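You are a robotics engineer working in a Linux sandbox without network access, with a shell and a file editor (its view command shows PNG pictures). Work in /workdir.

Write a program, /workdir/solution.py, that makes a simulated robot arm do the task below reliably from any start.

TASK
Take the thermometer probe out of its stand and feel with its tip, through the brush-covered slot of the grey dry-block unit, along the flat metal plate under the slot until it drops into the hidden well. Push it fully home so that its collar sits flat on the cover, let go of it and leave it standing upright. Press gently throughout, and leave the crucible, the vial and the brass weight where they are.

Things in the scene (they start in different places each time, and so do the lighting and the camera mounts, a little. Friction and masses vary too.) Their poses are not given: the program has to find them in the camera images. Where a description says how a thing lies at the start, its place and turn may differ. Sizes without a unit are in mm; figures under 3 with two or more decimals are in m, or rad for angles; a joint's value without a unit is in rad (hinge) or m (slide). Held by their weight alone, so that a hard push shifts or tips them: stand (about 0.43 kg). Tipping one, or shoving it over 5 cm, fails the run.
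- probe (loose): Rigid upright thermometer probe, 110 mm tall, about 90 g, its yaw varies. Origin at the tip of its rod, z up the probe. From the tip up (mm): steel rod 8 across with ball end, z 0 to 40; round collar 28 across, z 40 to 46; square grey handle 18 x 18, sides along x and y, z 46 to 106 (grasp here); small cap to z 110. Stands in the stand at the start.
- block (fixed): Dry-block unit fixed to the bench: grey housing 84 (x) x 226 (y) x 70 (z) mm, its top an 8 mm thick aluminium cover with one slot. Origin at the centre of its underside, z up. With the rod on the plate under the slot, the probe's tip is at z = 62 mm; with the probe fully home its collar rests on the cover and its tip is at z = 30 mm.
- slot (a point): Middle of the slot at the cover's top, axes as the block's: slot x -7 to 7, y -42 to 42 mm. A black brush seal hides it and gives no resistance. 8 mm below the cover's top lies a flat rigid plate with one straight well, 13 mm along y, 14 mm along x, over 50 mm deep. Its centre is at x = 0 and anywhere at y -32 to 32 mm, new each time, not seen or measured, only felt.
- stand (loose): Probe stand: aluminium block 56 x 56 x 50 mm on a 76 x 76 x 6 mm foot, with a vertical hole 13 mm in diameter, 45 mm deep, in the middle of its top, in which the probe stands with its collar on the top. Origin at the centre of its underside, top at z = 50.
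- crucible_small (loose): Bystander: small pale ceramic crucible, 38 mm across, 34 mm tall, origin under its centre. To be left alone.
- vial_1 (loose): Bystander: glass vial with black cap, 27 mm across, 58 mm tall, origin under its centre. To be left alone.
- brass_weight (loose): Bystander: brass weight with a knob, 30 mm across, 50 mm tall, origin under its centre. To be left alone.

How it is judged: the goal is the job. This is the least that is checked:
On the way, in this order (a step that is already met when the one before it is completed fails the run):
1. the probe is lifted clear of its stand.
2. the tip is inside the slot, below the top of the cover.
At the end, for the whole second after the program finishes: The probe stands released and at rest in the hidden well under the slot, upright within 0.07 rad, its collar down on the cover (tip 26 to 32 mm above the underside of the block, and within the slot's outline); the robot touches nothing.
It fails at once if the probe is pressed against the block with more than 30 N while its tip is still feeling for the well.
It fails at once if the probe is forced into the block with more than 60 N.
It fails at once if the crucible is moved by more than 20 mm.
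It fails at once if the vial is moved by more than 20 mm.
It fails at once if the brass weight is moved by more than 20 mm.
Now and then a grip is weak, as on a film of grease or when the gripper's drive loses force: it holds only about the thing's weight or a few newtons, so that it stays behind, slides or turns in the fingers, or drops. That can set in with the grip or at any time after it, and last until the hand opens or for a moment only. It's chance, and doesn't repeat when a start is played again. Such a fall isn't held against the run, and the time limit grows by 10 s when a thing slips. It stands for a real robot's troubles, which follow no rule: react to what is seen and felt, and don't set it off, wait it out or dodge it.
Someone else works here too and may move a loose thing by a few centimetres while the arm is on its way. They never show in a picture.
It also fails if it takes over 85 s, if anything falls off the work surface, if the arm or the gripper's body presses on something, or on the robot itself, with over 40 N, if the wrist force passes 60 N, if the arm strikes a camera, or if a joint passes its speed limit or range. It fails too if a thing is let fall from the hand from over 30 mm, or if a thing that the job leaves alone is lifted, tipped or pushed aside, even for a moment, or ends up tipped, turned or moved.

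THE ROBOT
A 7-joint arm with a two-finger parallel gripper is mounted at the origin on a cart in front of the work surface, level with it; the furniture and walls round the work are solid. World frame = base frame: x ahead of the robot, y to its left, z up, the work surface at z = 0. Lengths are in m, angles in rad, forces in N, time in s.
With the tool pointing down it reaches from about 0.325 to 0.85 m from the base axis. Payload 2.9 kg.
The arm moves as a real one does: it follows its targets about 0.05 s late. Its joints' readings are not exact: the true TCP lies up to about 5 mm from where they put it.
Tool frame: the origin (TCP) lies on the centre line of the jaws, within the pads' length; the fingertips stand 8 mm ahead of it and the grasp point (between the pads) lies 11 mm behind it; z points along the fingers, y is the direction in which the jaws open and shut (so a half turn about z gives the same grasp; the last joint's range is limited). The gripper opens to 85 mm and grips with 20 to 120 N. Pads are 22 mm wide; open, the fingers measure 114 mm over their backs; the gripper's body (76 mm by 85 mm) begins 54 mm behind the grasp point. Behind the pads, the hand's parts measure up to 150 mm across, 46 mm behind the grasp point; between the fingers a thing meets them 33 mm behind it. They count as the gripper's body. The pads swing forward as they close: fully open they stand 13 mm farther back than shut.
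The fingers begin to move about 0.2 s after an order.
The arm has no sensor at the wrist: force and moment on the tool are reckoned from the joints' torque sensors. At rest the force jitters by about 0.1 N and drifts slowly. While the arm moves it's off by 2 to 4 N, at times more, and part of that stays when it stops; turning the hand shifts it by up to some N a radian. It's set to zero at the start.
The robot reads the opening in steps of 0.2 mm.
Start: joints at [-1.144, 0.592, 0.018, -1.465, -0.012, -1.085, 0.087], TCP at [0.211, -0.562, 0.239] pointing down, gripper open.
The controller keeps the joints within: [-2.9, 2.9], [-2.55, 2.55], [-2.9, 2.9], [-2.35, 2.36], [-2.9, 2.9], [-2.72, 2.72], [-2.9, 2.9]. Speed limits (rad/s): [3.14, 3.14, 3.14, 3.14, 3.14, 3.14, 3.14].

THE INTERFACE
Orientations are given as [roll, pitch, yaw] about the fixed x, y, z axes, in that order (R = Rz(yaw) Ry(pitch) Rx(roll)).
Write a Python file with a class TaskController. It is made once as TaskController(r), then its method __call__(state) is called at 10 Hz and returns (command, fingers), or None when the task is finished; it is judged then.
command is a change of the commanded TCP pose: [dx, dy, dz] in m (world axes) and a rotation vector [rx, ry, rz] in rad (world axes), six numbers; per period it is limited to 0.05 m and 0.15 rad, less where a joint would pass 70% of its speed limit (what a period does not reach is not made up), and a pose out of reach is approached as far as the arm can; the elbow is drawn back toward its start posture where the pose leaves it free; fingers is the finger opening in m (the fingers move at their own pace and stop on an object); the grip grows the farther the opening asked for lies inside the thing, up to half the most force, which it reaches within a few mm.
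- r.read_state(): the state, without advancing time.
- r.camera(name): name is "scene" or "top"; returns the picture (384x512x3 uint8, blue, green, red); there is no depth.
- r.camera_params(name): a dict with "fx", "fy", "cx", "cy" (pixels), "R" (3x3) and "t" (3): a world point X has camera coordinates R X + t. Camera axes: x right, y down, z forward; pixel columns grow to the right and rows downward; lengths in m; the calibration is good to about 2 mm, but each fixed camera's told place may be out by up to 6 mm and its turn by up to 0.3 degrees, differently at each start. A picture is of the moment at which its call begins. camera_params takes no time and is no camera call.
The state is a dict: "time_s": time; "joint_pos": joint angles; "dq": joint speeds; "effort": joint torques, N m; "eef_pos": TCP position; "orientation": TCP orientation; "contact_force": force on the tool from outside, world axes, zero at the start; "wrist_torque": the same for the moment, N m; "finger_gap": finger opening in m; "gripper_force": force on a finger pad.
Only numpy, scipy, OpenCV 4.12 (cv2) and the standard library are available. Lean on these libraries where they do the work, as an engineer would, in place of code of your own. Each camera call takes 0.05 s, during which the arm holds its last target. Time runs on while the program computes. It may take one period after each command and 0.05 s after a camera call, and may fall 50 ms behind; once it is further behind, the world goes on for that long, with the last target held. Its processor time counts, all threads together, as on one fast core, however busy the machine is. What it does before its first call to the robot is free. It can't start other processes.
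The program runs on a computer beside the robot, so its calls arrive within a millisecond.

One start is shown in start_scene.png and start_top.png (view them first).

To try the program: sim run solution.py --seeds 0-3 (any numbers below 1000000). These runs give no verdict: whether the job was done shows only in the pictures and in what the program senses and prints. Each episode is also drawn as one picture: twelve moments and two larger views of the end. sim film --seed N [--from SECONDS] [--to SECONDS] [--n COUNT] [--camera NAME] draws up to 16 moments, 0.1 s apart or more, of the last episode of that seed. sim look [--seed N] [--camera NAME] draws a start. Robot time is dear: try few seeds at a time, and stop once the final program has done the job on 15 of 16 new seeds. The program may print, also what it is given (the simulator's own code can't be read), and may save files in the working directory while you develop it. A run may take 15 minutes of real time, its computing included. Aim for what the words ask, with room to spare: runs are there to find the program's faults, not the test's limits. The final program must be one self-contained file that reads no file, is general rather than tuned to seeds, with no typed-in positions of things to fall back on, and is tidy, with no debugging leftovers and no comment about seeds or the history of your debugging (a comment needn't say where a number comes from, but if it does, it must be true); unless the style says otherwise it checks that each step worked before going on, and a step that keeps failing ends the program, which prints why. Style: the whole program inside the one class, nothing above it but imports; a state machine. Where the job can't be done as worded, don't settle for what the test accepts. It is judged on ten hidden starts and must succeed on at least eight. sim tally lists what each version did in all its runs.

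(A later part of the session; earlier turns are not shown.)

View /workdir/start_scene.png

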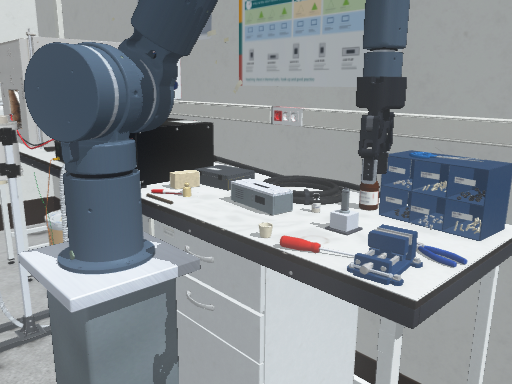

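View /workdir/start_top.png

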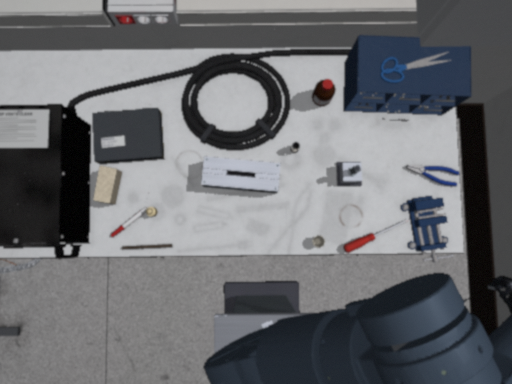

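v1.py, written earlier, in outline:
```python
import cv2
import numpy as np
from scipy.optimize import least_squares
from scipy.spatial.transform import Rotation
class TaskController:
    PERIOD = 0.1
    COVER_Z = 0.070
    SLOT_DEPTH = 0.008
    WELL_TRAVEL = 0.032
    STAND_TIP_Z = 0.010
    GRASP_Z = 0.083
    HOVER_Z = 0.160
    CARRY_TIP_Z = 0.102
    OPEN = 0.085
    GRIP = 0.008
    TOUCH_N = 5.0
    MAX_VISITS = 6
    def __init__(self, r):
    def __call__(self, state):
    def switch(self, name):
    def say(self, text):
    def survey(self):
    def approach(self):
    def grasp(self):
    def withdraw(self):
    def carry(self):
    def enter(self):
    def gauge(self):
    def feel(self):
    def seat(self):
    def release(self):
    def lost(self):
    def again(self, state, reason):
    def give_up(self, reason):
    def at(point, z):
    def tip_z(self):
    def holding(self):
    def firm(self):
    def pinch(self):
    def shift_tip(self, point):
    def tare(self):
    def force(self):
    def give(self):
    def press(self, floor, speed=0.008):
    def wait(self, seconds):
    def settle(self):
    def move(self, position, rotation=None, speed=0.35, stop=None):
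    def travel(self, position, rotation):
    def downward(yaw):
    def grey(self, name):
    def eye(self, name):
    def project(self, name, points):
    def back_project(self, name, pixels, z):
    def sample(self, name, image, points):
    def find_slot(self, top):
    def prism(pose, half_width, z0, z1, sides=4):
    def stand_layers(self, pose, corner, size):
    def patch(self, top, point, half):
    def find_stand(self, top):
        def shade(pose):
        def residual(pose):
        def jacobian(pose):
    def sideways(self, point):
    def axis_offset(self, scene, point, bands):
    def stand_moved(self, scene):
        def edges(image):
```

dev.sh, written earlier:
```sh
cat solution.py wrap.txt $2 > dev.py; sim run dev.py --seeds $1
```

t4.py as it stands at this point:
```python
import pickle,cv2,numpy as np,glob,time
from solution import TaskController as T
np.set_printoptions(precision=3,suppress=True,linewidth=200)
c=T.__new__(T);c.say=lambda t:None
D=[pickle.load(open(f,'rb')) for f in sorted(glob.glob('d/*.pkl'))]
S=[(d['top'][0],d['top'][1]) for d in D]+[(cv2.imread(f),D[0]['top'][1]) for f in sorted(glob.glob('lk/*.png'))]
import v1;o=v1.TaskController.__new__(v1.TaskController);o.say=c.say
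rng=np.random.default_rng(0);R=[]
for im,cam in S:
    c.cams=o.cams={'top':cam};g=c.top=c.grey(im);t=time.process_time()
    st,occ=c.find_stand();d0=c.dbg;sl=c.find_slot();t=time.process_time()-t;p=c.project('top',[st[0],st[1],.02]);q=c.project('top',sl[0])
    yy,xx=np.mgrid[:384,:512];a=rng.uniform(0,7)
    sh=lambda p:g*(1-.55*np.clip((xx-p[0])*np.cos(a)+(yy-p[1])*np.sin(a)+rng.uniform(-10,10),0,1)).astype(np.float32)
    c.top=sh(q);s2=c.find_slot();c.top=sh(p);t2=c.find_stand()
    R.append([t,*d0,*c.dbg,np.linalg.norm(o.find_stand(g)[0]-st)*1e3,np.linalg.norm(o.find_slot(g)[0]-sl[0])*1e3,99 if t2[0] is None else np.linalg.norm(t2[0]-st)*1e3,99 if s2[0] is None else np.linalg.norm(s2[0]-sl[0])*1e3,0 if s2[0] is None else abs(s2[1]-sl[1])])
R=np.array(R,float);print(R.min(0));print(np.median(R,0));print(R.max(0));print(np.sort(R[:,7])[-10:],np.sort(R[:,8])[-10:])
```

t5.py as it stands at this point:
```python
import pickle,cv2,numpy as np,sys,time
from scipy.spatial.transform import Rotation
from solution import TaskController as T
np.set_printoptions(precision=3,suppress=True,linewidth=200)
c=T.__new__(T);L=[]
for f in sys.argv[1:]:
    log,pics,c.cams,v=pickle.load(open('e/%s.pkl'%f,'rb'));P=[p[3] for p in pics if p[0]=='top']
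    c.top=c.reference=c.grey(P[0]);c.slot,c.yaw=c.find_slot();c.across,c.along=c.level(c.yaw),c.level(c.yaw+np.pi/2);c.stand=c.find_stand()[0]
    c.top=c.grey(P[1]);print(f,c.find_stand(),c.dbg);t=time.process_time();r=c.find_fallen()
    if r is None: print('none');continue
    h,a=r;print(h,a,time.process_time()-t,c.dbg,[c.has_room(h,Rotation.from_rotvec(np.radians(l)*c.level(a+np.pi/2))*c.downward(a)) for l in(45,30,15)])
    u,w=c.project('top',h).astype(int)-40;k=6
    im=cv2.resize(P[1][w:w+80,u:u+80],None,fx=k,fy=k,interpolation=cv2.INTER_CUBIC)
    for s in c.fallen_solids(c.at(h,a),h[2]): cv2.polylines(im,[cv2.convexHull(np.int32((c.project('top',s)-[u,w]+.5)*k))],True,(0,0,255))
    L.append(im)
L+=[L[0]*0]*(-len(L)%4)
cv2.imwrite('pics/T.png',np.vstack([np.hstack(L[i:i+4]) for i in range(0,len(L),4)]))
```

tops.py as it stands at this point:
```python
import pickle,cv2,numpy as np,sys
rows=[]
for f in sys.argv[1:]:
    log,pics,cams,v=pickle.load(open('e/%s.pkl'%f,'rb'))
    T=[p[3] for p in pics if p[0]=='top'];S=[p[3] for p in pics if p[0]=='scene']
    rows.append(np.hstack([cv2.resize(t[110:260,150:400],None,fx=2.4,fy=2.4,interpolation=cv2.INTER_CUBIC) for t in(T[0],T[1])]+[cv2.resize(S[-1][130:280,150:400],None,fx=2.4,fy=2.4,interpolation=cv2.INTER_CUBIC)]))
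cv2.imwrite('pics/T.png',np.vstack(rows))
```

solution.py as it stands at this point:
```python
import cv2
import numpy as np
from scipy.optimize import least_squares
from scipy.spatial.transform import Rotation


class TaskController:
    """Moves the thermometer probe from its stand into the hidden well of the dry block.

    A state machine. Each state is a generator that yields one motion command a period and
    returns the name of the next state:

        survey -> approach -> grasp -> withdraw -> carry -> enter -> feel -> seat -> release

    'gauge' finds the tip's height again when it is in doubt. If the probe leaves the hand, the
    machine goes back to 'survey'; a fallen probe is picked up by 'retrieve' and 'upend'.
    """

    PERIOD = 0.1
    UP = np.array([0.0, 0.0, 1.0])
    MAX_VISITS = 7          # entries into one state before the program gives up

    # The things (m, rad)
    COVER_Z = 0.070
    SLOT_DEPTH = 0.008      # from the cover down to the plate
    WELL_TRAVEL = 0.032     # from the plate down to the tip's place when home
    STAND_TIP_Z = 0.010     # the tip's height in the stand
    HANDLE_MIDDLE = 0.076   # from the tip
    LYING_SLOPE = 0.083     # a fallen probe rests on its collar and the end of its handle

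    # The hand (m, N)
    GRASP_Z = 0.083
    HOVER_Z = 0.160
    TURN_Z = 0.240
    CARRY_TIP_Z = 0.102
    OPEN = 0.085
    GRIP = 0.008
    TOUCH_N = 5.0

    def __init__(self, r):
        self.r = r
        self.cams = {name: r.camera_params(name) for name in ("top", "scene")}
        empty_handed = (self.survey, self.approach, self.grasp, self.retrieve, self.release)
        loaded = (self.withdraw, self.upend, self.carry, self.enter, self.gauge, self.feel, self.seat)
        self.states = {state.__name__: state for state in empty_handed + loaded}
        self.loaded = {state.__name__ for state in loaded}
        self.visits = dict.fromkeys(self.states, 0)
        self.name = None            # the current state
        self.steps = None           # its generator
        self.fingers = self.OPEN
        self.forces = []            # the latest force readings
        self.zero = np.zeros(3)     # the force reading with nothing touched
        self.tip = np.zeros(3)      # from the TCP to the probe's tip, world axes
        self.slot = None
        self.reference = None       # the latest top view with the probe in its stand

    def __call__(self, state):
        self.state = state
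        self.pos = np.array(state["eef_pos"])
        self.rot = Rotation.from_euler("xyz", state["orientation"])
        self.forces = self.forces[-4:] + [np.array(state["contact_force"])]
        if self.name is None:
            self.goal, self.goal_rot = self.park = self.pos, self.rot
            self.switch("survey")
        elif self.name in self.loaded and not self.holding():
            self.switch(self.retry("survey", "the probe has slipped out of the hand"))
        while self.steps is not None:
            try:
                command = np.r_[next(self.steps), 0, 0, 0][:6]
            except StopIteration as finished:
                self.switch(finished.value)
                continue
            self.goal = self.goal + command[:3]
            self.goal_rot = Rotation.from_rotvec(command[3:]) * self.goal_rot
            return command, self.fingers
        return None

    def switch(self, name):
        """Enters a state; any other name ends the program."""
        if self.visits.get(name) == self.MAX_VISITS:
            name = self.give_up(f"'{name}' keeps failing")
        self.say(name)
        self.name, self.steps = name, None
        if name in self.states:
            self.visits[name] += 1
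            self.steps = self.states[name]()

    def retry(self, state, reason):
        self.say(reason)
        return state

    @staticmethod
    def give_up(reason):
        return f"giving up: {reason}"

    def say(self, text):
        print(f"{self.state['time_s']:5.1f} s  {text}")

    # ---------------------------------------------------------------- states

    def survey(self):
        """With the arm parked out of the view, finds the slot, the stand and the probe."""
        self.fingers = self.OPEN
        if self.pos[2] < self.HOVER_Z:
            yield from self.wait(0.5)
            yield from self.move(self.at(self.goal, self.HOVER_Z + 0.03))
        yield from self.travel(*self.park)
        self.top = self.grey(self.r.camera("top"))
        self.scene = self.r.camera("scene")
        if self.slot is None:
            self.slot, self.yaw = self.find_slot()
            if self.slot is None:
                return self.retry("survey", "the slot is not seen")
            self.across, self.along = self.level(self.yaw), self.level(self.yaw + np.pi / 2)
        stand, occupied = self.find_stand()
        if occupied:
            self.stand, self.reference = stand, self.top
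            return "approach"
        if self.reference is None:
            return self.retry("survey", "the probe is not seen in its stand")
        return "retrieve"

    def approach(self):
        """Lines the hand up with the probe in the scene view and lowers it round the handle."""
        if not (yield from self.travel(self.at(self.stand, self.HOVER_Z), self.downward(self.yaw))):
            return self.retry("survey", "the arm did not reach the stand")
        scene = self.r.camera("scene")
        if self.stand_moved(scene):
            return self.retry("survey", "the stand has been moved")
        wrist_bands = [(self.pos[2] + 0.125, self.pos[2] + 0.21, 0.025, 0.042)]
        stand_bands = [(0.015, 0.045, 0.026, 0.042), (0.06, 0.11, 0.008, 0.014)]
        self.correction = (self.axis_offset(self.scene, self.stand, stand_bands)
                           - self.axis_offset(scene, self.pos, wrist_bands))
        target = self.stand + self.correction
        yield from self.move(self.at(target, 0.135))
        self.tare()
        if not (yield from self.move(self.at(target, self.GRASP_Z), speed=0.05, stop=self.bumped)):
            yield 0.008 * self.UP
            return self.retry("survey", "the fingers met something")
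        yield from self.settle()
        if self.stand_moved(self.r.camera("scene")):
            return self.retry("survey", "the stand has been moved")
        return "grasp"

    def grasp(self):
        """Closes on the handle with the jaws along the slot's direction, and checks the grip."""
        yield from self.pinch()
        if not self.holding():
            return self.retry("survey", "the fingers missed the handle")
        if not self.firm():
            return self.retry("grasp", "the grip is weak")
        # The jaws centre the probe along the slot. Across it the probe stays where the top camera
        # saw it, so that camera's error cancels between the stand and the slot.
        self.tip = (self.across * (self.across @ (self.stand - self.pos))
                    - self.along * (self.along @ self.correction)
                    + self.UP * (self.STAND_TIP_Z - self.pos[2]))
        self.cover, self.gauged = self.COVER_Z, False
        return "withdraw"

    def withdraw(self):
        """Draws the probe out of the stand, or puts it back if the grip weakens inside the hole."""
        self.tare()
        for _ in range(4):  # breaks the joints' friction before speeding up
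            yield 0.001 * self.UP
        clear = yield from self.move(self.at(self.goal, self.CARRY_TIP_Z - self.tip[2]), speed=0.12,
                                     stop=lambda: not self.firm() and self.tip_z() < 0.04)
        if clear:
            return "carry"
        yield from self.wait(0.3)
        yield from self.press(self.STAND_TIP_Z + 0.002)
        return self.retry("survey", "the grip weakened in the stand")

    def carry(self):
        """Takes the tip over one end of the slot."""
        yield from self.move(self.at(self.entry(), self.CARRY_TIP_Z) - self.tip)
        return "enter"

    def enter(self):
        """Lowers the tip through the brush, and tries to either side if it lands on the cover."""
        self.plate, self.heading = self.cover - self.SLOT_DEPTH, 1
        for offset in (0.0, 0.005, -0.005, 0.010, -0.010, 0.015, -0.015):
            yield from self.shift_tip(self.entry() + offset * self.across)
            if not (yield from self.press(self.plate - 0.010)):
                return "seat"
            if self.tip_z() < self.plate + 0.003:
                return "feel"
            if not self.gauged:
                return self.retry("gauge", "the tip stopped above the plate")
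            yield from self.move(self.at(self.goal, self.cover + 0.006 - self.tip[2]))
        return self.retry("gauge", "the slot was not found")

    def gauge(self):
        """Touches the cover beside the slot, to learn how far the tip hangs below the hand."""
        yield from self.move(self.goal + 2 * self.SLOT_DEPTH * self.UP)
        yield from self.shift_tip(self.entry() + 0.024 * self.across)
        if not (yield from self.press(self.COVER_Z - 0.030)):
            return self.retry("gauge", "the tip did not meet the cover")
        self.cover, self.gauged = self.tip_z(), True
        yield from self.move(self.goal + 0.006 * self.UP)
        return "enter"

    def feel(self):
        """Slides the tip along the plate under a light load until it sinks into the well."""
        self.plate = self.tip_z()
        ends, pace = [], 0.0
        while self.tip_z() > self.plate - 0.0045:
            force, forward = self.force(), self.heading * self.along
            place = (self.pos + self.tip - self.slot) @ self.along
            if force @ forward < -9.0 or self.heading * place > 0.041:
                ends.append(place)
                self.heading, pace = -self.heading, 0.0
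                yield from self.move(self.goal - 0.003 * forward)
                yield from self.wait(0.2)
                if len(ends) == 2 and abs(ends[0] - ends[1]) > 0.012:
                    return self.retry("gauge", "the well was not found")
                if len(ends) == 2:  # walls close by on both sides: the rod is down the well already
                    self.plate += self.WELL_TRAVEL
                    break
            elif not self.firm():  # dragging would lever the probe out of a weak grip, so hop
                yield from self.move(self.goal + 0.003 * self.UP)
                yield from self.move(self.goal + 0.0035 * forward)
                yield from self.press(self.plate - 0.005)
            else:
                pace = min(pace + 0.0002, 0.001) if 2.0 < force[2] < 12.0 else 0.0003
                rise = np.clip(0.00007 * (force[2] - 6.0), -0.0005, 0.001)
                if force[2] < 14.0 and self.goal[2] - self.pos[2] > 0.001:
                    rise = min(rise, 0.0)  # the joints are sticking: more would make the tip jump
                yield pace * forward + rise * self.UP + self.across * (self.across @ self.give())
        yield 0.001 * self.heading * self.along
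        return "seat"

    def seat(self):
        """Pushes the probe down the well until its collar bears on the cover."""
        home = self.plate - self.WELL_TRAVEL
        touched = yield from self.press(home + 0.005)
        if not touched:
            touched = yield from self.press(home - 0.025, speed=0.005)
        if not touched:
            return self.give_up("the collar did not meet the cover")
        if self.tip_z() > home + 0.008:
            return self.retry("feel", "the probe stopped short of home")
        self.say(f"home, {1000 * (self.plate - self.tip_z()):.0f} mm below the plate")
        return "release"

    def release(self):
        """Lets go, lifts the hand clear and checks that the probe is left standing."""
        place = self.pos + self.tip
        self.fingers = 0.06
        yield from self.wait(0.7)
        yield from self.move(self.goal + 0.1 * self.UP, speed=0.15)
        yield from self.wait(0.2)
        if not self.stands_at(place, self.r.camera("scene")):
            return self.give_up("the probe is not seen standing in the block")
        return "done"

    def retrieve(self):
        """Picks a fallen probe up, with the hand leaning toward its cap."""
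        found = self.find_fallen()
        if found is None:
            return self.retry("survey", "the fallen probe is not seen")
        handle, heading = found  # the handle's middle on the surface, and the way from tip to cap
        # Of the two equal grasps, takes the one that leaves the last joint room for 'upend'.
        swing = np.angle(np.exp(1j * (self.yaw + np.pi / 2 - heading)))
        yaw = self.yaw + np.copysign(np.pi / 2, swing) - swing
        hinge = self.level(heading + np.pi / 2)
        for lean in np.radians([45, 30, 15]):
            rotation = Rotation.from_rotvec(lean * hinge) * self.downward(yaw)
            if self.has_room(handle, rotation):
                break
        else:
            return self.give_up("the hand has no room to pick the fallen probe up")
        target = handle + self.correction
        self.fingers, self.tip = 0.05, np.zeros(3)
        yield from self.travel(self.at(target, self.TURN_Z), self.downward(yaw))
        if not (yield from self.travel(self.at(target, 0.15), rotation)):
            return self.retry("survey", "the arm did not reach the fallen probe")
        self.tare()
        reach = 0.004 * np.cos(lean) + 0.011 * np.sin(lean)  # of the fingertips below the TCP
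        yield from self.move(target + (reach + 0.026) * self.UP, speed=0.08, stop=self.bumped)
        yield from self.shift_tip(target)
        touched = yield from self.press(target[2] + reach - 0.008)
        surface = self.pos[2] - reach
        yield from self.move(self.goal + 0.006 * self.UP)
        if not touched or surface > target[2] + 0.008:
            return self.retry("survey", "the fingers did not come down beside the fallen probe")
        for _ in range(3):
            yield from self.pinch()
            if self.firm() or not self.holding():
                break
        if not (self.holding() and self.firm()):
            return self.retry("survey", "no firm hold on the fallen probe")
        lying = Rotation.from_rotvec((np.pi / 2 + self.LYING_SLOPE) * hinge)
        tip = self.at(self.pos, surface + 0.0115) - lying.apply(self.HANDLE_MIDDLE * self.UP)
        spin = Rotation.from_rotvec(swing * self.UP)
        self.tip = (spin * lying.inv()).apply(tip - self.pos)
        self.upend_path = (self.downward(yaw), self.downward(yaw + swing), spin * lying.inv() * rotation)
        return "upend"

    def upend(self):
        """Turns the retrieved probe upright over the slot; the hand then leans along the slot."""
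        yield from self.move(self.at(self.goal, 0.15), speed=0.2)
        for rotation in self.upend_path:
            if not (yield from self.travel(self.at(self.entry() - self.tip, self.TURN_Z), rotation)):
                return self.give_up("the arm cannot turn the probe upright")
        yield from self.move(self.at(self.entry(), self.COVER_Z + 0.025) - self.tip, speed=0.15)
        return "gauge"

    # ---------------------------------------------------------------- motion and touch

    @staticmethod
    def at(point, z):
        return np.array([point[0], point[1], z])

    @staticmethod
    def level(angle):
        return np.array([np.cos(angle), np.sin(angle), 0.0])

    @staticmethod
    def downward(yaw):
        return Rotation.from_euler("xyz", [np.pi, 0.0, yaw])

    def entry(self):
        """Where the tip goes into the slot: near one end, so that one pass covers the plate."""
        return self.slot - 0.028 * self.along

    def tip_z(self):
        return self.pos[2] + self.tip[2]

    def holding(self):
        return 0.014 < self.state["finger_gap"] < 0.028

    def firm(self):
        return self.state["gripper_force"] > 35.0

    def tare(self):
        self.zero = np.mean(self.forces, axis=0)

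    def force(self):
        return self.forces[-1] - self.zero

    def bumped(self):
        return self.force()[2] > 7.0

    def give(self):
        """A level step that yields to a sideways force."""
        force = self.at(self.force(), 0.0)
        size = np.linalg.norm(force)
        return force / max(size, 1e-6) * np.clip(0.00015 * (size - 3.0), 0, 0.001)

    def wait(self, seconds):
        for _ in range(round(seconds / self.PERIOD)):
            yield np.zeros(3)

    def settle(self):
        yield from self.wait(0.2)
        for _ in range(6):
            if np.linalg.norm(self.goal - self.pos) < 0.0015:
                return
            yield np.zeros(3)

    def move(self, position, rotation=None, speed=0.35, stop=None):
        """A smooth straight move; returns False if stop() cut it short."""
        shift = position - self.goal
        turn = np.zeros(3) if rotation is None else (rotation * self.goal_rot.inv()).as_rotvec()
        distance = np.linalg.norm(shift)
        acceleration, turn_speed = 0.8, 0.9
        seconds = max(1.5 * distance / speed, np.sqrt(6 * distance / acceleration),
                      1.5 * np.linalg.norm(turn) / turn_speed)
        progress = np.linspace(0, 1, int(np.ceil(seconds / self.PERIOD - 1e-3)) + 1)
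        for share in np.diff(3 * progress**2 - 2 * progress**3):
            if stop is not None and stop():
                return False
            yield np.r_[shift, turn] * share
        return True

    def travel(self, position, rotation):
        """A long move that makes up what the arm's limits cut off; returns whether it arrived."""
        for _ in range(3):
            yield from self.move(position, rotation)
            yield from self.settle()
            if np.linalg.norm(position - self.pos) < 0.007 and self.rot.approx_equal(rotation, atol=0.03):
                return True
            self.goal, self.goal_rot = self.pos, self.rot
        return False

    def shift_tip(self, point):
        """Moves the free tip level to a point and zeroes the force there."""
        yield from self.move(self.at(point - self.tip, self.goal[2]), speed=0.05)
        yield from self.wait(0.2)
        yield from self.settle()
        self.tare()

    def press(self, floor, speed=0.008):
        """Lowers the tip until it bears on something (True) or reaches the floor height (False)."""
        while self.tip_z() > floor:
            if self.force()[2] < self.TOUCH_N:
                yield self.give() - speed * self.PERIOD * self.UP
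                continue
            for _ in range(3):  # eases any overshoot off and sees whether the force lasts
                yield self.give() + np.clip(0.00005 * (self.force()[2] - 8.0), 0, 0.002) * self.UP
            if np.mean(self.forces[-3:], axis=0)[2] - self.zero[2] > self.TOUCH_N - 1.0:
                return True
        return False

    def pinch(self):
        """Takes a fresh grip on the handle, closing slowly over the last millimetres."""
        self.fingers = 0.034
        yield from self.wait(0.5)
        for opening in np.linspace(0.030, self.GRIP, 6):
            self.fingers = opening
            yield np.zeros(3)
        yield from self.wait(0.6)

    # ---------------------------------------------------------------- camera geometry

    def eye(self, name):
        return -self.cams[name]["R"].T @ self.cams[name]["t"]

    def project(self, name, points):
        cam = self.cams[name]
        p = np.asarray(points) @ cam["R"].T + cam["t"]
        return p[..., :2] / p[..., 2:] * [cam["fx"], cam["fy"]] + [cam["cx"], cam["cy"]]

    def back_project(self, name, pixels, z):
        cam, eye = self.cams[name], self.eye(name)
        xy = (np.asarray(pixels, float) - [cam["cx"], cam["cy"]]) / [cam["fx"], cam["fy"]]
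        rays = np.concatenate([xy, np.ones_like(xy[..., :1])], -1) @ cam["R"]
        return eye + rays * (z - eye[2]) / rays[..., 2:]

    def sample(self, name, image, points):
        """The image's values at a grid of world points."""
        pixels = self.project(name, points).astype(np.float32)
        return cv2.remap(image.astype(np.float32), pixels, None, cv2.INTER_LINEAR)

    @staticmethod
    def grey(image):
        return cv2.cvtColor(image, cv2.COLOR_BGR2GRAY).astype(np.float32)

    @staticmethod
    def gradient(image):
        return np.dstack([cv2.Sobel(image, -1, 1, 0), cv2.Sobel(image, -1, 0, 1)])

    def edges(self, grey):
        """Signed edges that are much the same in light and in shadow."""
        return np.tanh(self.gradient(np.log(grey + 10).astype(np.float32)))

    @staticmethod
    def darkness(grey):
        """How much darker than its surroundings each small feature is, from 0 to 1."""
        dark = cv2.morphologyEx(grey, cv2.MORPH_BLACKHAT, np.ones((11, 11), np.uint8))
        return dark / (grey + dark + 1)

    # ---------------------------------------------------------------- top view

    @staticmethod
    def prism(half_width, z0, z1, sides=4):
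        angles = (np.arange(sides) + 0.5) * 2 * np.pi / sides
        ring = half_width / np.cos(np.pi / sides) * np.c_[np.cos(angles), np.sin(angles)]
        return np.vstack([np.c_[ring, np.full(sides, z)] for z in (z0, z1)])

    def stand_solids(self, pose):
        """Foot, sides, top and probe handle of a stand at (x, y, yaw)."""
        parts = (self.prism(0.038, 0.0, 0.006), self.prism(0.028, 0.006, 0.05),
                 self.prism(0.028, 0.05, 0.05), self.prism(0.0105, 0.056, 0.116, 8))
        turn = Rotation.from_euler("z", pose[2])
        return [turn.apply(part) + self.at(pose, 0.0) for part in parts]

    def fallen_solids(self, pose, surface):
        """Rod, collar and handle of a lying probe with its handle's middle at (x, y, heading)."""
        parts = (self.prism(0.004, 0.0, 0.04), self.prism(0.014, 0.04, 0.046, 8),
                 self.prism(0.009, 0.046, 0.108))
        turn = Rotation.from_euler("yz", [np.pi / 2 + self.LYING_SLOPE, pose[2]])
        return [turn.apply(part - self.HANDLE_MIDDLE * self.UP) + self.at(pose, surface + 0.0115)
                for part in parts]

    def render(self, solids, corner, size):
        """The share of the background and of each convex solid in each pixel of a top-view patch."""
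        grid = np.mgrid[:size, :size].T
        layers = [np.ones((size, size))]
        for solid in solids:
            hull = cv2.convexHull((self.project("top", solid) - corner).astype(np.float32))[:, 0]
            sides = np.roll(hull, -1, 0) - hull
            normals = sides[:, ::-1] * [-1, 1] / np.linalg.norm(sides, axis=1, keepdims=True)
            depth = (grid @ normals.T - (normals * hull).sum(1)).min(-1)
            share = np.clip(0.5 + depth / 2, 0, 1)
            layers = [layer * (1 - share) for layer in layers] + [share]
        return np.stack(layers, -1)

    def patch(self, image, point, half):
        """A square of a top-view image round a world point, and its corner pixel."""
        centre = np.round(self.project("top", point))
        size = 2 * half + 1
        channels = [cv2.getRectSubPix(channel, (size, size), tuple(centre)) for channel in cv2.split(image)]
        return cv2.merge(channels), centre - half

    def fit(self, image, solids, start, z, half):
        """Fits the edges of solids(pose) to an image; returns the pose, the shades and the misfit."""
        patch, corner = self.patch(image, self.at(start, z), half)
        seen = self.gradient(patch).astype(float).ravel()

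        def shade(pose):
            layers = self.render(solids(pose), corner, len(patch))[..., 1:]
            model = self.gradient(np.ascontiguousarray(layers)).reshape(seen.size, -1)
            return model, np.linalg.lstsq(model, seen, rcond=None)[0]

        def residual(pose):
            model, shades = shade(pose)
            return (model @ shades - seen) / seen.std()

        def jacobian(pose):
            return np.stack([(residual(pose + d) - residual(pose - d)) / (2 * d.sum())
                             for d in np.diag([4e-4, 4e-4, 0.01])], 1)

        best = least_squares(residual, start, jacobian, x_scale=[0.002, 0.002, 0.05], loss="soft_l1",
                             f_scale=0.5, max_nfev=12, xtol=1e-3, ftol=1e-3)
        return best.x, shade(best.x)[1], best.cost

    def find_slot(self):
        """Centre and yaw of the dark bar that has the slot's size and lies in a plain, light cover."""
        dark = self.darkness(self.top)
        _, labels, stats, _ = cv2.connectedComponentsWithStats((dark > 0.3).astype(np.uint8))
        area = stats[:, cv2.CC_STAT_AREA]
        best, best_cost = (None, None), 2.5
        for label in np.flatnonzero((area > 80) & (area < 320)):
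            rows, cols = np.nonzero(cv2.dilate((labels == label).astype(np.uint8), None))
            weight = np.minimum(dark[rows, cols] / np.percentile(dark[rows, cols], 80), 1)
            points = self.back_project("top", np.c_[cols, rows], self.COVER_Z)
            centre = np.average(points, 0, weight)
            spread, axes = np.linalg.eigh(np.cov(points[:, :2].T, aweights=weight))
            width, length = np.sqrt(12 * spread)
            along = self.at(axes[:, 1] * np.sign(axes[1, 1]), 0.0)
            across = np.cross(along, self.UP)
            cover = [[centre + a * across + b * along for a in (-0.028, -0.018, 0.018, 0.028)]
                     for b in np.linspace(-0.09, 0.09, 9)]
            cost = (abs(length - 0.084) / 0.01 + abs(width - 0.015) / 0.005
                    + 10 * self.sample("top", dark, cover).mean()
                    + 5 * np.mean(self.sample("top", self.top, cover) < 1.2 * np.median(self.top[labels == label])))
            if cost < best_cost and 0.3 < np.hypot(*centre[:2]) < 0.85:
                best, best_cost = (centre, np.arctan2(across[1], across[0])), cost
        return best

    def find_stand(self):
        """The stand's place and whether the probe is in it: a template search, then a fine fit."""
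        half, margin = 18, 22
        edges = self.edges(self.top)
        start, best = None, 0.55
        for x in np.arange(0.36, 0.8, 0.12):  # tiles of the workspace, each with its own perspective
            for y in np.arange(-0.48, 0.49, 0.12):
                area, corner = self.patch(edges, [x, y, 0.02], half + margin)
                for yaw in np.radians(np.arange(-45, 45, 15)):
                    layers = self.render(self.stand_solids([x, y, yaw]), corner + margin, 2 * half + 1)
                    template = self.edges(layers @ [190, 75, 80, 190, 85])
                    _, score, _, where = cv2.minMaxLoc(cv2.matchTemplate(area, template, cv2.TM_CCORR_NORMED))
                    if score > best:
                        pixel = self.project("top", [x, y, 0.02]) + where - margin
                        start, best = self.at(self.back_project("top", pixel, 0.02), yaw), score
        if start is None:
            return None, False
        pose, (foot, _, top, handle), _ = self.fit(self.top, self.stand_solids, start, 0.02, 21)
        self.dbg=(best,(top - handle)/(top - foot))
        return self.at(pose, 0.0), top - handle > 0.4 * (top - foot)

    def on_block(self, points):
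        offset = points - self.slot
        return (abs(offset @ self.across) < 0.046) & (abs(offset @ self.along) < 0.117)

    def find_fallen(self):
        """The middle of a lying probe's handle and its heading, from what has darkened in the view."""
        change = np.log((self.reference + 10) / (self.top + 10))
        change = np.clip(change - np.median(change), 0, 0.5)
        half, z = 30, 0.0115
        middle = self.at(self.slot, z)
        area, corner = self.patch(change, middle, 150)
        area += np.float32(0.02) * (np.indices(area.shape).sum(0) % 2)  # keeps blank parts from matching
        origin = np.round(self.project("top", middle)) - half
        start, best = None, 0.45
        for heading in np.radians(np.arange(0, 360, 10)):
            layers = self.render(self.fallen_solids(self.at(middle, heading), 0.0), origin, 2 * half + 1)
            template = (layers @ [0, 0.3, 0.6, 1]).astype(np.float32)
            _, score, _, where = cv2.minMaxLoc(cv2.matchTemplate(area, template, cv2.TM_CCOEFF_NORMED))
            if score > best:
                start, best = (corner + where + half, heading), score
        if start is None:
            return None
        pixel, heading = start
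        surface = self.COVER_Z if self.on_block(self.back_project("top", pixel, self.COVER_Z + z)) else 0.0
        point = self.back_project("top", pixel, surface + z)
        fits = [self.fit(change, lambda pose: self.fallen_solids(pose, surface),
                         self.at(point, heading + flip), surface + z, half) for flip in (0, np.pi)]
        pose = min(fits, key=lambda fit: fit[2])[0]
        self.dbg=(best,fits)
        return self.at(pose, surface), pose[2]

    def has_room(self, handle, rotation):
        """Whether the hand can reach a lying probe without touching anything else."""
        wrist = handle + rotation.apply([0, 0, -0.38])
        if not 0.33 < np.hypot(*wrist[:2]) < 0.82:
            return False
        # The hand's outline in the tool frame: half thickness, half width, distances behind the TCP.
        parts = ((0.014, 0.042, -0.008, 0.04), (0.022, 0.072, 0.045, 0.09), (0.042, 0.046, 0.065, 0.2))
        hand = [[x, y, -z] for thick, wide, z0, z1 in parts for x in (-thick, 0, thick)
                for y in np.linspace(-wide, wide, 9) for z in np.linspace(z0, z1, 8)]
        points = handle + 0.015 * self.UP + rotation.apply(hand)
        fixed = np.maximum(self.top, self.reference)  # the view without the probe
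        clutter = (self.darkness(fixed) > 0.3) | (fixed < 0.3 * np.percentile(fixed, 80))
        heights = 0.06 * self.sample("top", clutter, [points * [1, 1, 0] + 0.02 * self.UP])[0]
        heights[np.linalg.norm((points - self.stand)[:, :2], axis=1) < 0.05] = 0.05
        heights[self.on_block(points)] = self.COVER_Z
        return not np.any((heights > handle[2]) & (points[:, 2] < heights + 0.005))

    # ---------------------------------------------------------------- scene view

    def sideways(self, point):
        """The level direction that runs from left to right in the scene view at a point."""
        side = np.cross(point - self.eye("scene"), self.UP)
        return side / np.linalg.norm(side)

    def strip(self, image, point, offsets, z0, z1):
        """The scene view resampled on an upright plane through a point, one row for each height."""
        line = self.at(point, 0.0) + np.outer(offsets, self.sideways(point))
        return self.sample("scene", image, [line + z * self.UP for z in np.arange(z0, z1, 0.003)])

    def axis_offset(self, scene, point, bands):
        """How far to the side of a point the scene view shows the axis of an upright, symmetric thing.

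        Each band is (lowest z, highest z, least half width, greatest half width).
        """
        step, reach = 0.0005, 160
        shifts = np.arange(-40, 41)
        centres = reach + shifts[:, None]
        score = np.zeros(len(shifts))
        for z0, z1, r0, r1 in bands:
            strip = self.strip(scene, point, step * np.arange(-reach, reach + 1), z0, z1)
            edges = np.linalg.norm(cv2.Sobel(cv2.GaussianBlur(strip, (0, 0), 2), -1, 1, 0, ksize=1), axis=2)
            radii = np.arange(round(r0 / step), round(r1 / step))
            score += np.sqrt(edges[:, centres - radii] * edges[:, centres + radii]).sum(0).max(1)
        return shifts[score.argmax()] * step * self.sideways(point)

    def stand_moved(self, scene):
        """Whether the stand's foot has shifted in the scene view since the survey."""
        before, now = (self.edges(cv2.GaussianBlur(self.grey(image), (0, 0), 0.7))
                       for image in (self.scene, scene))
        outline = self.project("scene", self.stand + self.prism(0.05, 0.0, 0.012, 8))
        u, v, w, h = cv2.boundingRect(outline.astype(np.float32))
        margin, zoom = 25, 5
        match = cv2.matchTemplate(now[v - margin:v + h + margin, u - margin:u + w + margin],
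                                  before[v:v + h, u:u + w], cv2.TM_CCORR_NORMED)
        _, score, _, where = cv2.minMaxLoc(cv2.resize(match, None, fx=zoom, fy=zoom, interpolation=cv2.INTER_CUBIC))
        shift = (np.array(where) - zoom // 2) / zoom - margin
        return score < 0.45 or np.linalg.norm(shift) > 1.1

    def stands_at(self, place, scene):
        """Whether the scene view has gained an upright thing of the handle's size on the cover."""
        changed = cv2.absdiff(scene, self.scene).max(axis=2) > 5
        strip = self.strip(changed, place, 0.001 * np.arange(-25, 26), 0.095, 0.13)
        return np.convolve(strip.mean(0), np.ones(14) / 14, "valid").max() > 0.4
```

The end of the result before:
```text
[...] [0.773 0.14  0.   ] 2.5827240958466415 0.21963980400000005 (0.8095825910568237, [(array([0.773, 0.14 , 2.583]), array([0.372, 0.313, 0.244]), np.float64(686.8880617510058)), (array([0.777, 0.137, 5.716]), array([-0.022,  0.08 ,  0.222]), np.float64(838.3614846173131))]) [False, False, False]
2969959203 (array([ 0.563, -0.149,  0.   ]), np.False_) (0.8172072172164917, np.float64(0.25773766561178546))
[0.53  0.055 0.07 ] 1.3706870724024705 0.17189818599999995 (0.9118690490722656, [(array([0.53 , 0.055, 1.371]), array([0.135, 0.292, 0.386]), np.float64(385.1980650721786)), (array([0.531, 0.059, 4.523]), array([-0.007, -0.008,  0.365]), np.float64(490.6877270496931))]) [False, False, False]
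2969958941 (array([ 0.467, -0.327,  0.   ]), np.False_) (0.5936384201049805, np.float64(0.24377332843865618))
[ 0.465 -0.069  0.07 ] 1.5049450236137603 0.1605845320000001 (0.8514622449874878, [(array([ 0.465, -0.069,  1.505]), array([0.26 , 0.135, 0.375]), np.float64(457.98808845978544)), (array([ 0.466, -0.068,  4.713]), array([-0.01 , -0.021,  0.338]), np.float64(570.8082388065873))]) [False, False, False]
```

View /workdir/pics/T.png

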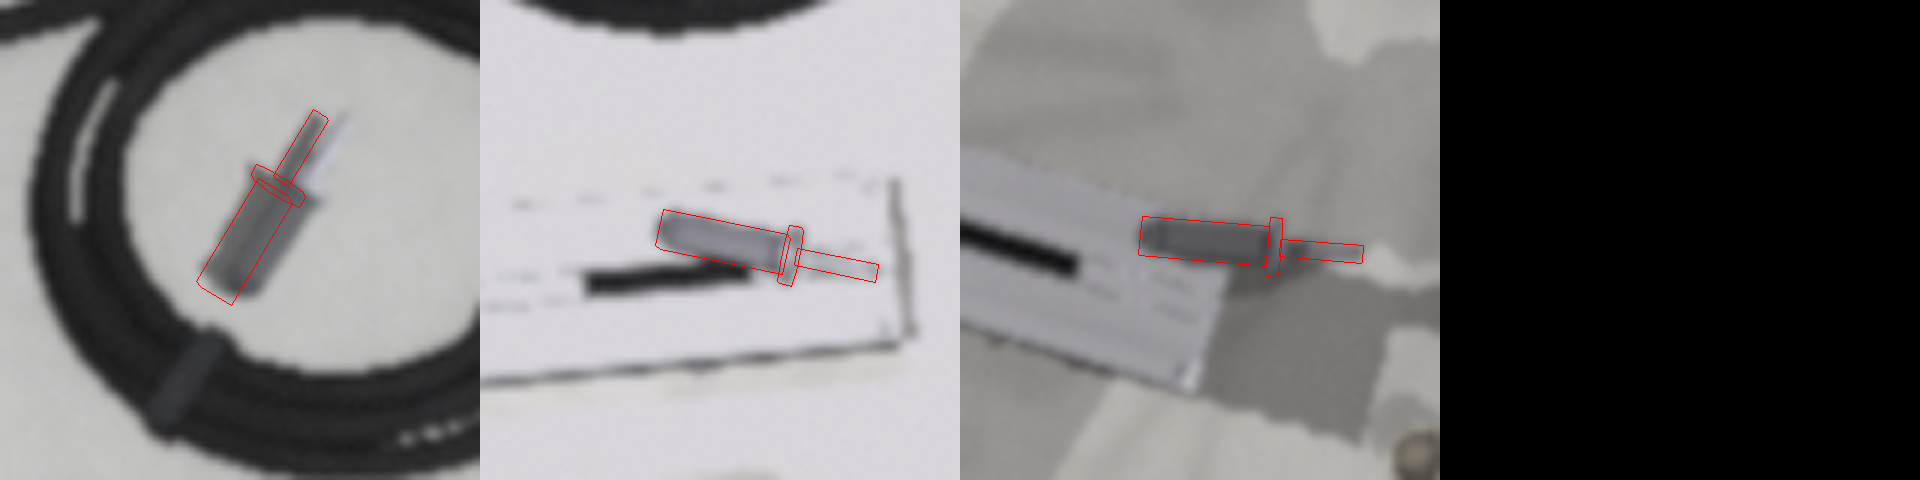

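```bash
cd /workdir; cat > e3.py <<'E'
exec(open('ed.py').read())
rep('find_slot','''
    def search(self, image, template, middle, reach, half, angles):
        """Best match to template(pose, corner, size) within reach pixels of a world point.

        Returns the score, the pixel to which the point is shifted, and the angle.
        """
        area, corner = self.patch(image, middle, half + reach)
        matches = []
        for angle in np.radians(angles):
            drawn = template(self.at(middle, angle), corner + reach, 2 * half + 1).astype(np.float32)
            _, score, _, where = cv2.minMaxLoc(cv2.matchTemplate(area, drawn, cv2.TM_CCOEFF_NORMED))
            matches.append((score, self.project("top", middle) + where - reach, angle))
        return max(matches, key=lambda match: match[0])

    def find_slot(self):
        """Centre and yaw of the dark bar that has the slot's size and lies in a plain, light cover."""
        def template(pose, corner, size):
            return self.edges(self.render(self.slot_solids(pose), corner, size) @ [190, 50])

        middle = np.array([0.55, 0.0, self.COVER_Z])  # of the arm's workspace
        score, pixel, yaw = self.search(self.edges(self.top), template, middle, 120, 19, range(-90, 90, 5))
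        self.dbg = score
        if score < 0.6:
            return None, None
        start = self.at(self.back_project("top", pixel, self.COVER_Z), yaw)
        pose, _, _ = self.fit(self.top, self.slot_solids, start, self.COVER_Z, 19)
        return self.at(pose, self.COVER_Z), pose[2]
''')
rep('find_stand','''
    def find_stand(self):
        """The stand's place, and whether the probe is in it."""
        def template(pose, corner, size):
            return self.edges(self.render(self.stand_solids(pose), corner, size) @ [190, 75, 80, 190, 85])

        edges, z = self.edges(self.top), 0.02
        tiles = [(x, y, z) for x in np.arange(0.36, 0.8, 0.12) for y in np.arange(-0.48, 0.49, 0.12)]
        matches = [self.search(edges, template, tile, 22, 18, range(-45, 45, 15)) for tile in tiles]
        score, pixel, yaw = max(matches, key=lambda match: match[0])
        if score < 0.56:
            return None, False
        start = self.at(self.back_project("top", pixel, z), yaw)
        pose, (foot, _, top, handle), _ = self.fit(self.top, self.stand_solids, start, z, 21)
        self.dbg=(score,(top - handle)/(top - foot))
        return self.at(pose, 0.0), top - handle > 0.42 * (top - foot)
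''')
rep('find_fallen','''
    def find_fallen(self):
        """The middle of a lying probe's handle and its heading, from what has darkened in the view."""
        def template(pose, corner, size):
            return self.render(self.fallen_solids(pose, 0.0), corner, size) @ [0, 0.3, 0.6, 1]

        change = np.log((self.reference + 10) / (self.top + 10))
        change = np.clip(change - np.median(change), -0.05, 0.5)
        middle = self.at(self.slot + self.stand, 2 * self.LYING_Z) / 2
        score, pixel, heading = self.search(change, template, middle, 130, 30, range(0, 360, 10))
        if score < 0.5:
            return None
        on_cover = self.on_block(self.back_project("top", pixel, self.COVER_Z + self.LYING_Z))
        surface = self.COVER_Z if on_cover else 0.0
        z = surface + self.LYING_Z
        point = self.back_project("top", pixel, z)
        fits = [self.fit(change, lambda pose: self.fallen_solids(pose, surface),
                         self.at(point, heading + flip), z, 30) for flip in (0, np.pi)]
        pose, _, _ = min(fits, key=lambda fit: fit[2])
        self.dbg=(score,[f[2] for f in fits])
        return self.at(pose, surface), pose[2]
''')
s=s.replace('''    def stand_solids(self, pose):''','''    def slot_solids(self, pose):
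        """The brush of a slot at (x, y, yaw)."""
        brush = self.prism(1.0, 0.0, 0.0) * [0.007, 0.042, 0.0]
        return [Rotation.from_euler("z", pose[2]).apply(brush) + self.at(pose, self.COVER_Z)]

    def stand_solids(self, pose):''')
s=s.replace('surface + 0.0115','surface + self.LYING_Z').replace('''end of its handle
''','''end of its handle
    LYING_Z = 0.0115        # which puts the handle's middle this high
''',1)
s=s.replace('(heights > handle[2])','(heights > handle[2] + 0.005)')
s=s.replace('self.fingers, self.tip = 0.05,','self.fingers, self.tip = 0.058,').replace('reach = 0.004 * np.cos','reach = 0.003 * np.cos').replace('(0.014, 0.042, -0.008','(0.014, 0.046, -0.008')
a=s.index('    @staticmethod\n    def darkness');b=s.index('    # ---------------------------------------------------------------- top view')
s=s[:a]+s[b:]
s=s.replace('''        clutter = (self.darkness(fixed) > 0.3) | (fixed < 0.3 * np.percentile(fixed, 80))
''','''        around = cv2.morphologyEx(fixed, cv2.MORPH_CLOSE, np.ones((11, 11), np.uint8))
        clutter = (fixed < 0.7 * around) | (fixed < 0.3 * np.percentile(fixed, 80))
''')
save()
E
python3 e3.py
python3 - <<'E'
s=open('/workdir/t4.py').read()
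s=s.replace("sl=c.find_slot();","sl=c.find_slot();d1=c.dbg;").replace("s2=c.find_slot();","s2=c.find_slot();d2=c.dbg;c.top=g.copy();cv2.circle(c.top,tuple(map(int,q)),20,float(np.median(g[int(q[1])-9:int(q[1])+9,int(q[0])-15:int(q[0])+15])),-1);c.find_slot();d3=c.dbg;").replace("abs(s2[1]-sl[1])])","abs(s2[1]-sl[1]),d1,d2,d3,abs(o.find_slot(g)[1]-sl[1])])")
s+="print(R[:,5].argmax()-14+100,np.sort(R[:,5])[-5:])\n"
open('/workdir/t4.py','w').write(s)
E
export OMP_NUM_THREADS=1; python3 t4.py; python3 t5.py 2969958431 2969959203 2969958941
```

```text
[0.631 0.685 0.669 0.657 0.567 0.022 0.053 0.021 0.518 0.    0.705 0.683 0.695 0.   ]
[  0.698   0.802   0.923   0.73    0.851   0.297   0.357   0.24  383.657   0.223   0.753   0.716   0.723   0.003]
[  0.812   0.908   1.168   0.853   1.676   6.761 461.745   0.809 514.842   1.733   0.865   0.828   0.856   1.56 ]
[0.454 0.466 0.47  0.477 0.496 0.539 0.541 0.585 0.626 0.809] [456.661 462.002 473.938 475.121 481.584 483.685 483.737 492.395 508.679 514.842]
117 [1.255 1.336 1.394 1.985 6.761]
2969958431 (array([ 0.505, -0.192,  0.   ]), np.False_) (0.7004595994949341, np.float64(0.2591342013854827))
[0.772 0.138 0.   ] 2.6235368281937905 0.18269164999999998 (0.8086475729942322, [np.float64(779.2381082600295), np.float64(918.1572042969531)]) [False, False, False]
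2969959203 (array([ 0.563, -0.149,  0.   ]), np.False_) (0.8173893094062805, np.float64(0.25773766561178546))
[0.53  0.055 0.07 ] 1.3707387872123176 0.16187215199999994 (0.9214033484458923, [np.float64(401.66236762501455), np.float64(508.2673511507578)]) [True, True, True]
2969958941 (array([ 0.467, -0.327,  0.   ]), np.False_) (0.596234142780304, np.float64(0.24377332843865618))
[ 0.465 -0.069  0.07 ] 1.5048689640671216 0.17013766500000038 (0.8410428166389465, [np.float64(505.8900560189687), np.float64(599.1160809555022)]) [True, True, True]
```

```bash
cd /workdir; cat > e4.py <<'E'
exec(open('ed.py').read())
rep('find_slot','''
    def find_slot(self):
        """Centre and yaw of the dark bar that has the slot's size and lies in a plain, light cover."""
        dark = self.darkness(self.top)
        bars = []
        for threshold in (0.2, 0.3, 0.45):
            _, labels, stats, _ = cv2.connectedComponentsWithStats((dark > threshold).astype(np.uint8))
            area = stats[:, cv2.CC_STAT_AREA]
            bars += [self.rate_bar(labels == label, dark) for label in np.flatnonzero((area > 80) & (area < 320))]
        cost, start = min(bars, key=lambda bar: bar[0], default=(np.inf, None))
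        self.dbg=cost
        if cost > 2.5:
            return None, None
        pose, _, _ = self.fit(self.top, self.slot_solids, start, self.COVER_Z, 19)
        return self.at(pose, self.COVER_Z), pose[2]

    def rate_bar(self, blob, dark):
        """How unlike the slot a dark blob is, and its (x, y, yaw) at the cover's height."""
        points = self.back_project("top", np.argwhere(blob)[:, ::-1], self.COVER_Z)
        centre = points.mean(0)
        spread, axes = np.linalg.eigh(np.cov(points[:, :2].T))
        width, length = np.sqrt(12 * spread)
        along = self.at(axes[:, 1] * np.sign(axes[1, 1]), 0.0)
        across = np.cross(along, self.UP)
        cover = [[centre + a * across + b * along for a in (-0.028, -0.018, 0.018, 0.028)]
                 for b in np.linspace(-0.09, 0.09, 9)]
        unlit = self.sample("top", self.top, cover) < 1.2 * np.median(self.top[blob])
        cost = (abs(length - 0.084) / 0.008 + abs(width - 0.014) / 0.004
                + 15 * self.sample("top", dark, cover).mean() + 5 * unlit.mean())
        reachable = 0.325 < np.hypot(*centre[:2]) < 0.85
        return cost if reachable else np.inf, self.at(centre, np.arctan2(across[1], across[0]))
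''')
s=s.replace('''    # ---------------------------------------------------------------- top view
''','''    @staticmethod
    def darkness(grey):
        """How much darker than its surroundings each small feature is, from 0 to 1."""
        dark = cv2.morphologyEx(grey, cv2.MORPH_BLACKHAT, np.ones((11, 11), np.uint8))
        return dark / (grey + dark + 1)

    # ---------------------------------------------------------------- top view
''')
s=s.replace('''        around = cv2.morphologyEx(fixed, cv2.MORPH_CLOSE, np.ones((11, 11), np.uint8))
        clutter = (fixed < 0.7 * around) |''','''        clutter = (self.darkness(fixed) > 0.3) |''')
s=s.replace('return self.retry("survey", "the slot is not seen")','return self.look_again("the slot is not seen")').replace('return self.retry("survey", "the probe is not seen in its stand")','return self.look_again("the probe is not seen in its stand")')
s=s.replace('''    @staticmethod
    def give_up''','''    def look_again(self, reason):
        """Surveys again with the arm parked a little higher, which shifts its shadow."""
        self.park = (self.park[0] + 0.03 * self.UP, self.park[1])
        return self.retry("survey", reason)

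    @staticmethod
    def give_up''')
save()
E
python3 e4.py; export OMP_NUM_THREADS=1; python3 t4.py; python3 - <<'E'
import pickle,cv2,numpy as np
from solution import TaskController as T
import v1
c=T.__new__(T);o=v1.TaskController.__new__(v1.TaskController);o.say=print
c.cams=o.cams={'top':pickle.load(open('d/00.pkl','rb'))['top'][1]};im=cv2.imread('lk/117.png');c.top=c.grey(im)
a=c.find_stand()[0];b=o.find_stand(c.top)[0];u,w=c.project('top',a).astype(int)-30;k=10
im=cv2.resize(im[w:w+60,u:u+60],None,fx=k,fy=k,interpolation=cv2.INTER_CUBIC)
for p,col in((a,(0,0,255)),(b,(255,0,0))): cv2.circle(im,tuple(np.int32((c.project('top',c.at(p,.05))-[u,w]+.5)*k)),94,col,1)
cv2.imwrite('pics/T.png',im)
E
```

View /workdir/pics/T.png

```text
[0.444 0.685 0.669 0.657 0.567 0.022 0.02  0.021 0.027 0.    0.085 0.122 0.422 0.   ]
[0.479 0.802 0.923 0.73  0.851 0.297 0.244 0.24  0.432 0.004 0.344 0.426 2.631 0.002]
[ 0.575  0.908  1.168  0.853  1.676  6.761  1.032  0.809 99.     0.016  0.802  3.06   3.899  0.018]
[0.454 0.466 0.47  0.477 0.496 0.539 0.541 0.585 0.626 0.809] [ 0.687  0.714  0.738  0.758  0.909  1.027  1.116  1.727 99.    99.   ]
117 [1.255 1.336 1.394 1.985 6.761]
stand [ 0.45897175 -0.27786964  0.23383305] 0.69 0.59
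/workdir/solution.py:562: RuntimeWarning: invalid value encountered in sqrt
  width, length = np.sqrt(12 * spread)
```

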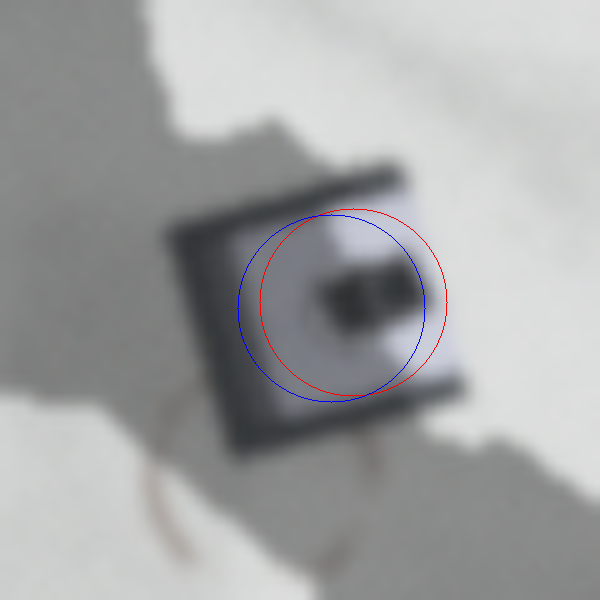

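```bash
cd /workdir; sed -i 's/np.sqrt(12 \* spread)/np.sqrt(12 * abs(spread))/' solution.py; cat > t6.py <<'E'
import pickle,cv2,numpy as np,glob
from solution import TaskController as T
np.set_printoptions(precision=3,suppress=True)
c=T.__new__(T);D=[pickle.load(open(f,'rb')) for f in sorted(glob.glob('d/*.pkl'))]
S=[(d['top'][0],d['top'][1]) for d in D]+[(cv2.imread(f),D[0]['top'][1]) for f in sorted(glob.glob('lk/*.png'))]
L=[];A=[]
for im,cam in S:
    c.cams={'top':cam};c.top=c.grey(im);B=[];c.rate_bar=lambda b,d:(B.append(T.rate_bar(c,b,d)),B[-1])[1]
    sl,_=c.find_slot();F=sorted([b for b in B if np.linalg.norm(b[1][:2]-sl[:2])>.02],key=lambda b:b[0])
    A.append((c.dbg,F[0][0]))
    if F[0][0]<2.2: print(c.dbg,F[0]);u,w=c.project('top',c.at(F[0][1],.07)).astype(int)-40;L.append(cv2.resize(im[w:w+80,u:u+80],None,fx=3,fy=3))
print(np.min(A,0),np.max(A,0))
if L: cv2.imwrite('pics/T.png',np.hstack(L[:8]))
E
python3 t6.py
```

View /workdir/pics/T.png

```text
0.24640741293099522 (np.float64(0.7531303241976268), array([0.517, 0.007, 1.168]))
0.12436793000849206 (np.float64(2.0721487979438384), array([0.416, 0.419, 0.58 ]))
0.3480376847901876 (np.float64(1.9478921656454915), array([ 0.324, -0.249,  0.296]))
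0.28648087150139334 (np.float64(1.9099180172589512), array([0.458, 0.057, 1.425]))
0.42718623054524557 (np.float64(1.2345389256787467), array([0.473, 0.124, 1.324]))
0.36593557938530274 (np.float64(1.9905982609262118), array([0.432, 0.284, 1.494]))
0.31767204542419175 (np.float64(1.9345496059003648), array([ 0.346, -0.245,  0.289]))
0.0849332076170065 (np.float64(1.8405223894125309), array([ 0.324, -0.285,  0.315]))
[0.085 0.753] [0.802 3.899]
```

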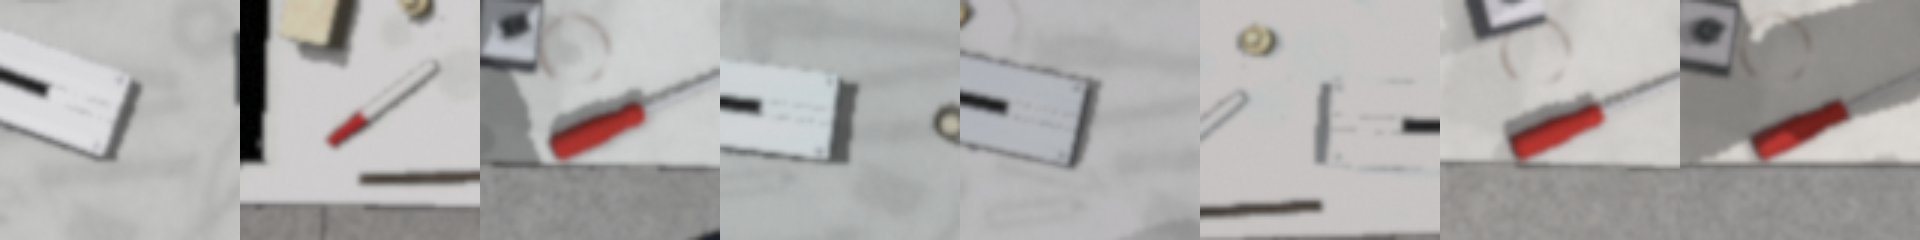

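```bash
cd /workdir; cat > e5.py <<'E'
exec(open('ed.py').read())
s=s.replace('''        unlit = self.sample("top", self.top, cover) < 1.2 * np.median(self.top[blob])
''','''        shade = np.percentile(self.top[blob], 25)
        black, white = np.percentile(self.top[::4, ::4], [5, 85])
        unlit = self.sample("top", self.top, cover) < 1.2 * shade
''').replace('''                + 15 * self.sample("top", dark, cover).mean() + 5 * unlit.mean())''','''                + 10 * max(0, (shade - black) / (white - black) - 0.1)  # shadows are paler than the brush
                + 15 * self.sample("top", dark, cover).mean() + 5 * unlit.mean())''').replace('Centre and yaw of the dark bar','Centre and yaw of the black bar')
save()
E
python3 e5.py; export OMP_NUM_THREADS=1; python3 t6.py; python3 t4.py
cat > drop.txt <<'E'
_B2=TaskController
class TaskController(_B2):
    n=0
    def __call__(s,st):
        o=super().__call__(st)
        if o is not None and (s.name=='carry' or s.n):
            if not s.n: s.when=WHEN.get(int(s.slot[0]*1e5)%3)
            s.n+=1
            if s.when<=s.n<s.when+3: return o[0],0.029
        return o
WHEN={0:3,1:5,2:13}
E
bash dev.sh 22-25 drop.txt | grep -v -e drawn
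```

```text
seed 22: ran (14.95 s, 0.95 s of it while the program computed)
  peaks (forces smoothed over 0.04 s; joint_speed as a share of its limit): {'wrist_N': 4.52, 'joint_speed': 0.2}
  printed:
    LOG 3791728583
      0.0 s  survey
      0.2 s  approach
      6.3 s  grasp
      8.0 s  withdraw
      9.6 s  carry
     10.1 s  the probe has slipped out of the hand
     10.1 s  survey
     12.9 s  retrieve
     12.9 s  giving up: the hand has no room to pick the fallen probe up
seed 23: stopped at 85.00 s: out of time (85.0 s, 0.99 s of it while the program computed)
  peaks (forces smoothed over 0.04 s; joint_speed as a share of its limit): {'wrist_N': 32.91, 'joint_speed': 0.35}
  printed:
    LOG 3791758224
      0.0 s  survey
      0.2 s  approach
      5.4 s  grasp
      7.2 s  withdraw
      8.8 s  carry
      9.5 s  the probe has slipped out of the hand
      9.5 s  survey
     11.7 s  retrieve
     26.0 s  upend
     33.7 s  gauge
     43.4 s  enter
     47.2 s  feel
     67.8 s  the well was not found
     67.8 s  gauge
     71.7 s  enter
     75.6 s  feel
     83.2 s  seat
seed 24: ran (15.61 s, 1.01 s of it while the program computed)
  peaks (forces smoothed over 0.04 s; joint_speed as a share of its limit): {'wrist_N': 5.63, 'joint_speed': 0.24}
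  printed:
    LOG 3791740639
      0.0 s  survey
      0.2 s  approach
      5.9 s  grasp
      7.6 s  withdraw
      9.2 s  carry
      9.9 s  the probe has slipped out of the hand
      9.9 s  survey
     13.5 s  retrieve
     13.5 s  giving up: the hand has no room to pick the fallen probe up
seed 25: stopped at 85.00 s: out of time (85.0 s, 2.42 s of it while the program computed)
  peaks (forces smoothed over 0.04 s; joint_speed as a share of its limit): {'wrist_N': 10.45, 'joint_speed': 0.31}
  printed:
    LOG 3791666548
      0.0 s  survey
      0.2 s  approach
      5.9 s  grasp
      7.6 s  withdraw
      9.2 s  carry
      9.9 s  the probe has slipped out of the hand
      9.9 s  survey
     12.4 s  retrieve
     26.6 s  the fingers did not come down beside the fallen probe
     26.6 s  survey
     32.6 s  retrieve
     47.0 s  no firm hold on the fallen probe
     47.0 s  survey
     51.9 s  retrieve
     66.1 s  the fingers did not come down beside the fallen probe
     66.1 s  survey
     72.1 s  retrieve
4 run
Traceback (most recent call last):
  File "/workdir/t6.py", line 9, in <module>
    sl,_=c.find_slot();F=sorted([b for b in B if np.linalg.norm(b[1][:2]-sl[:2])>.02],key=lambda b:b[0])
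                                                                         ~~^^^^
TypeError: 'NoneType' object is not subscriptable
Traceback (most recent call last):
  File "/workdir/t4.py", line 11, in <module>
    st,occ=c.find_stand();d0=c.dbg;sl=c.find_slot();d1=c.dbg;t=time.process_time()-t;p=c.project('top',[st[0],st[1],.02]);q=c.project('top',sl[0])
                                                                                                                            ~~~~~~~~~^^^^^^^^^^^^^
  File "/workdir/solution.py", line 427, in project
    p = np.asarray(points) @ cam["R"].T + cam["t"]
        ~~~~~~~~~~~~~~~~~~~^~~~~~~~~~~~
ValueError: matmul: Input operand 0 does not have enough dimensions (has 0, gufunc core with signature (n?,k),(k,m?)->(n?,m?) requires 1)
```

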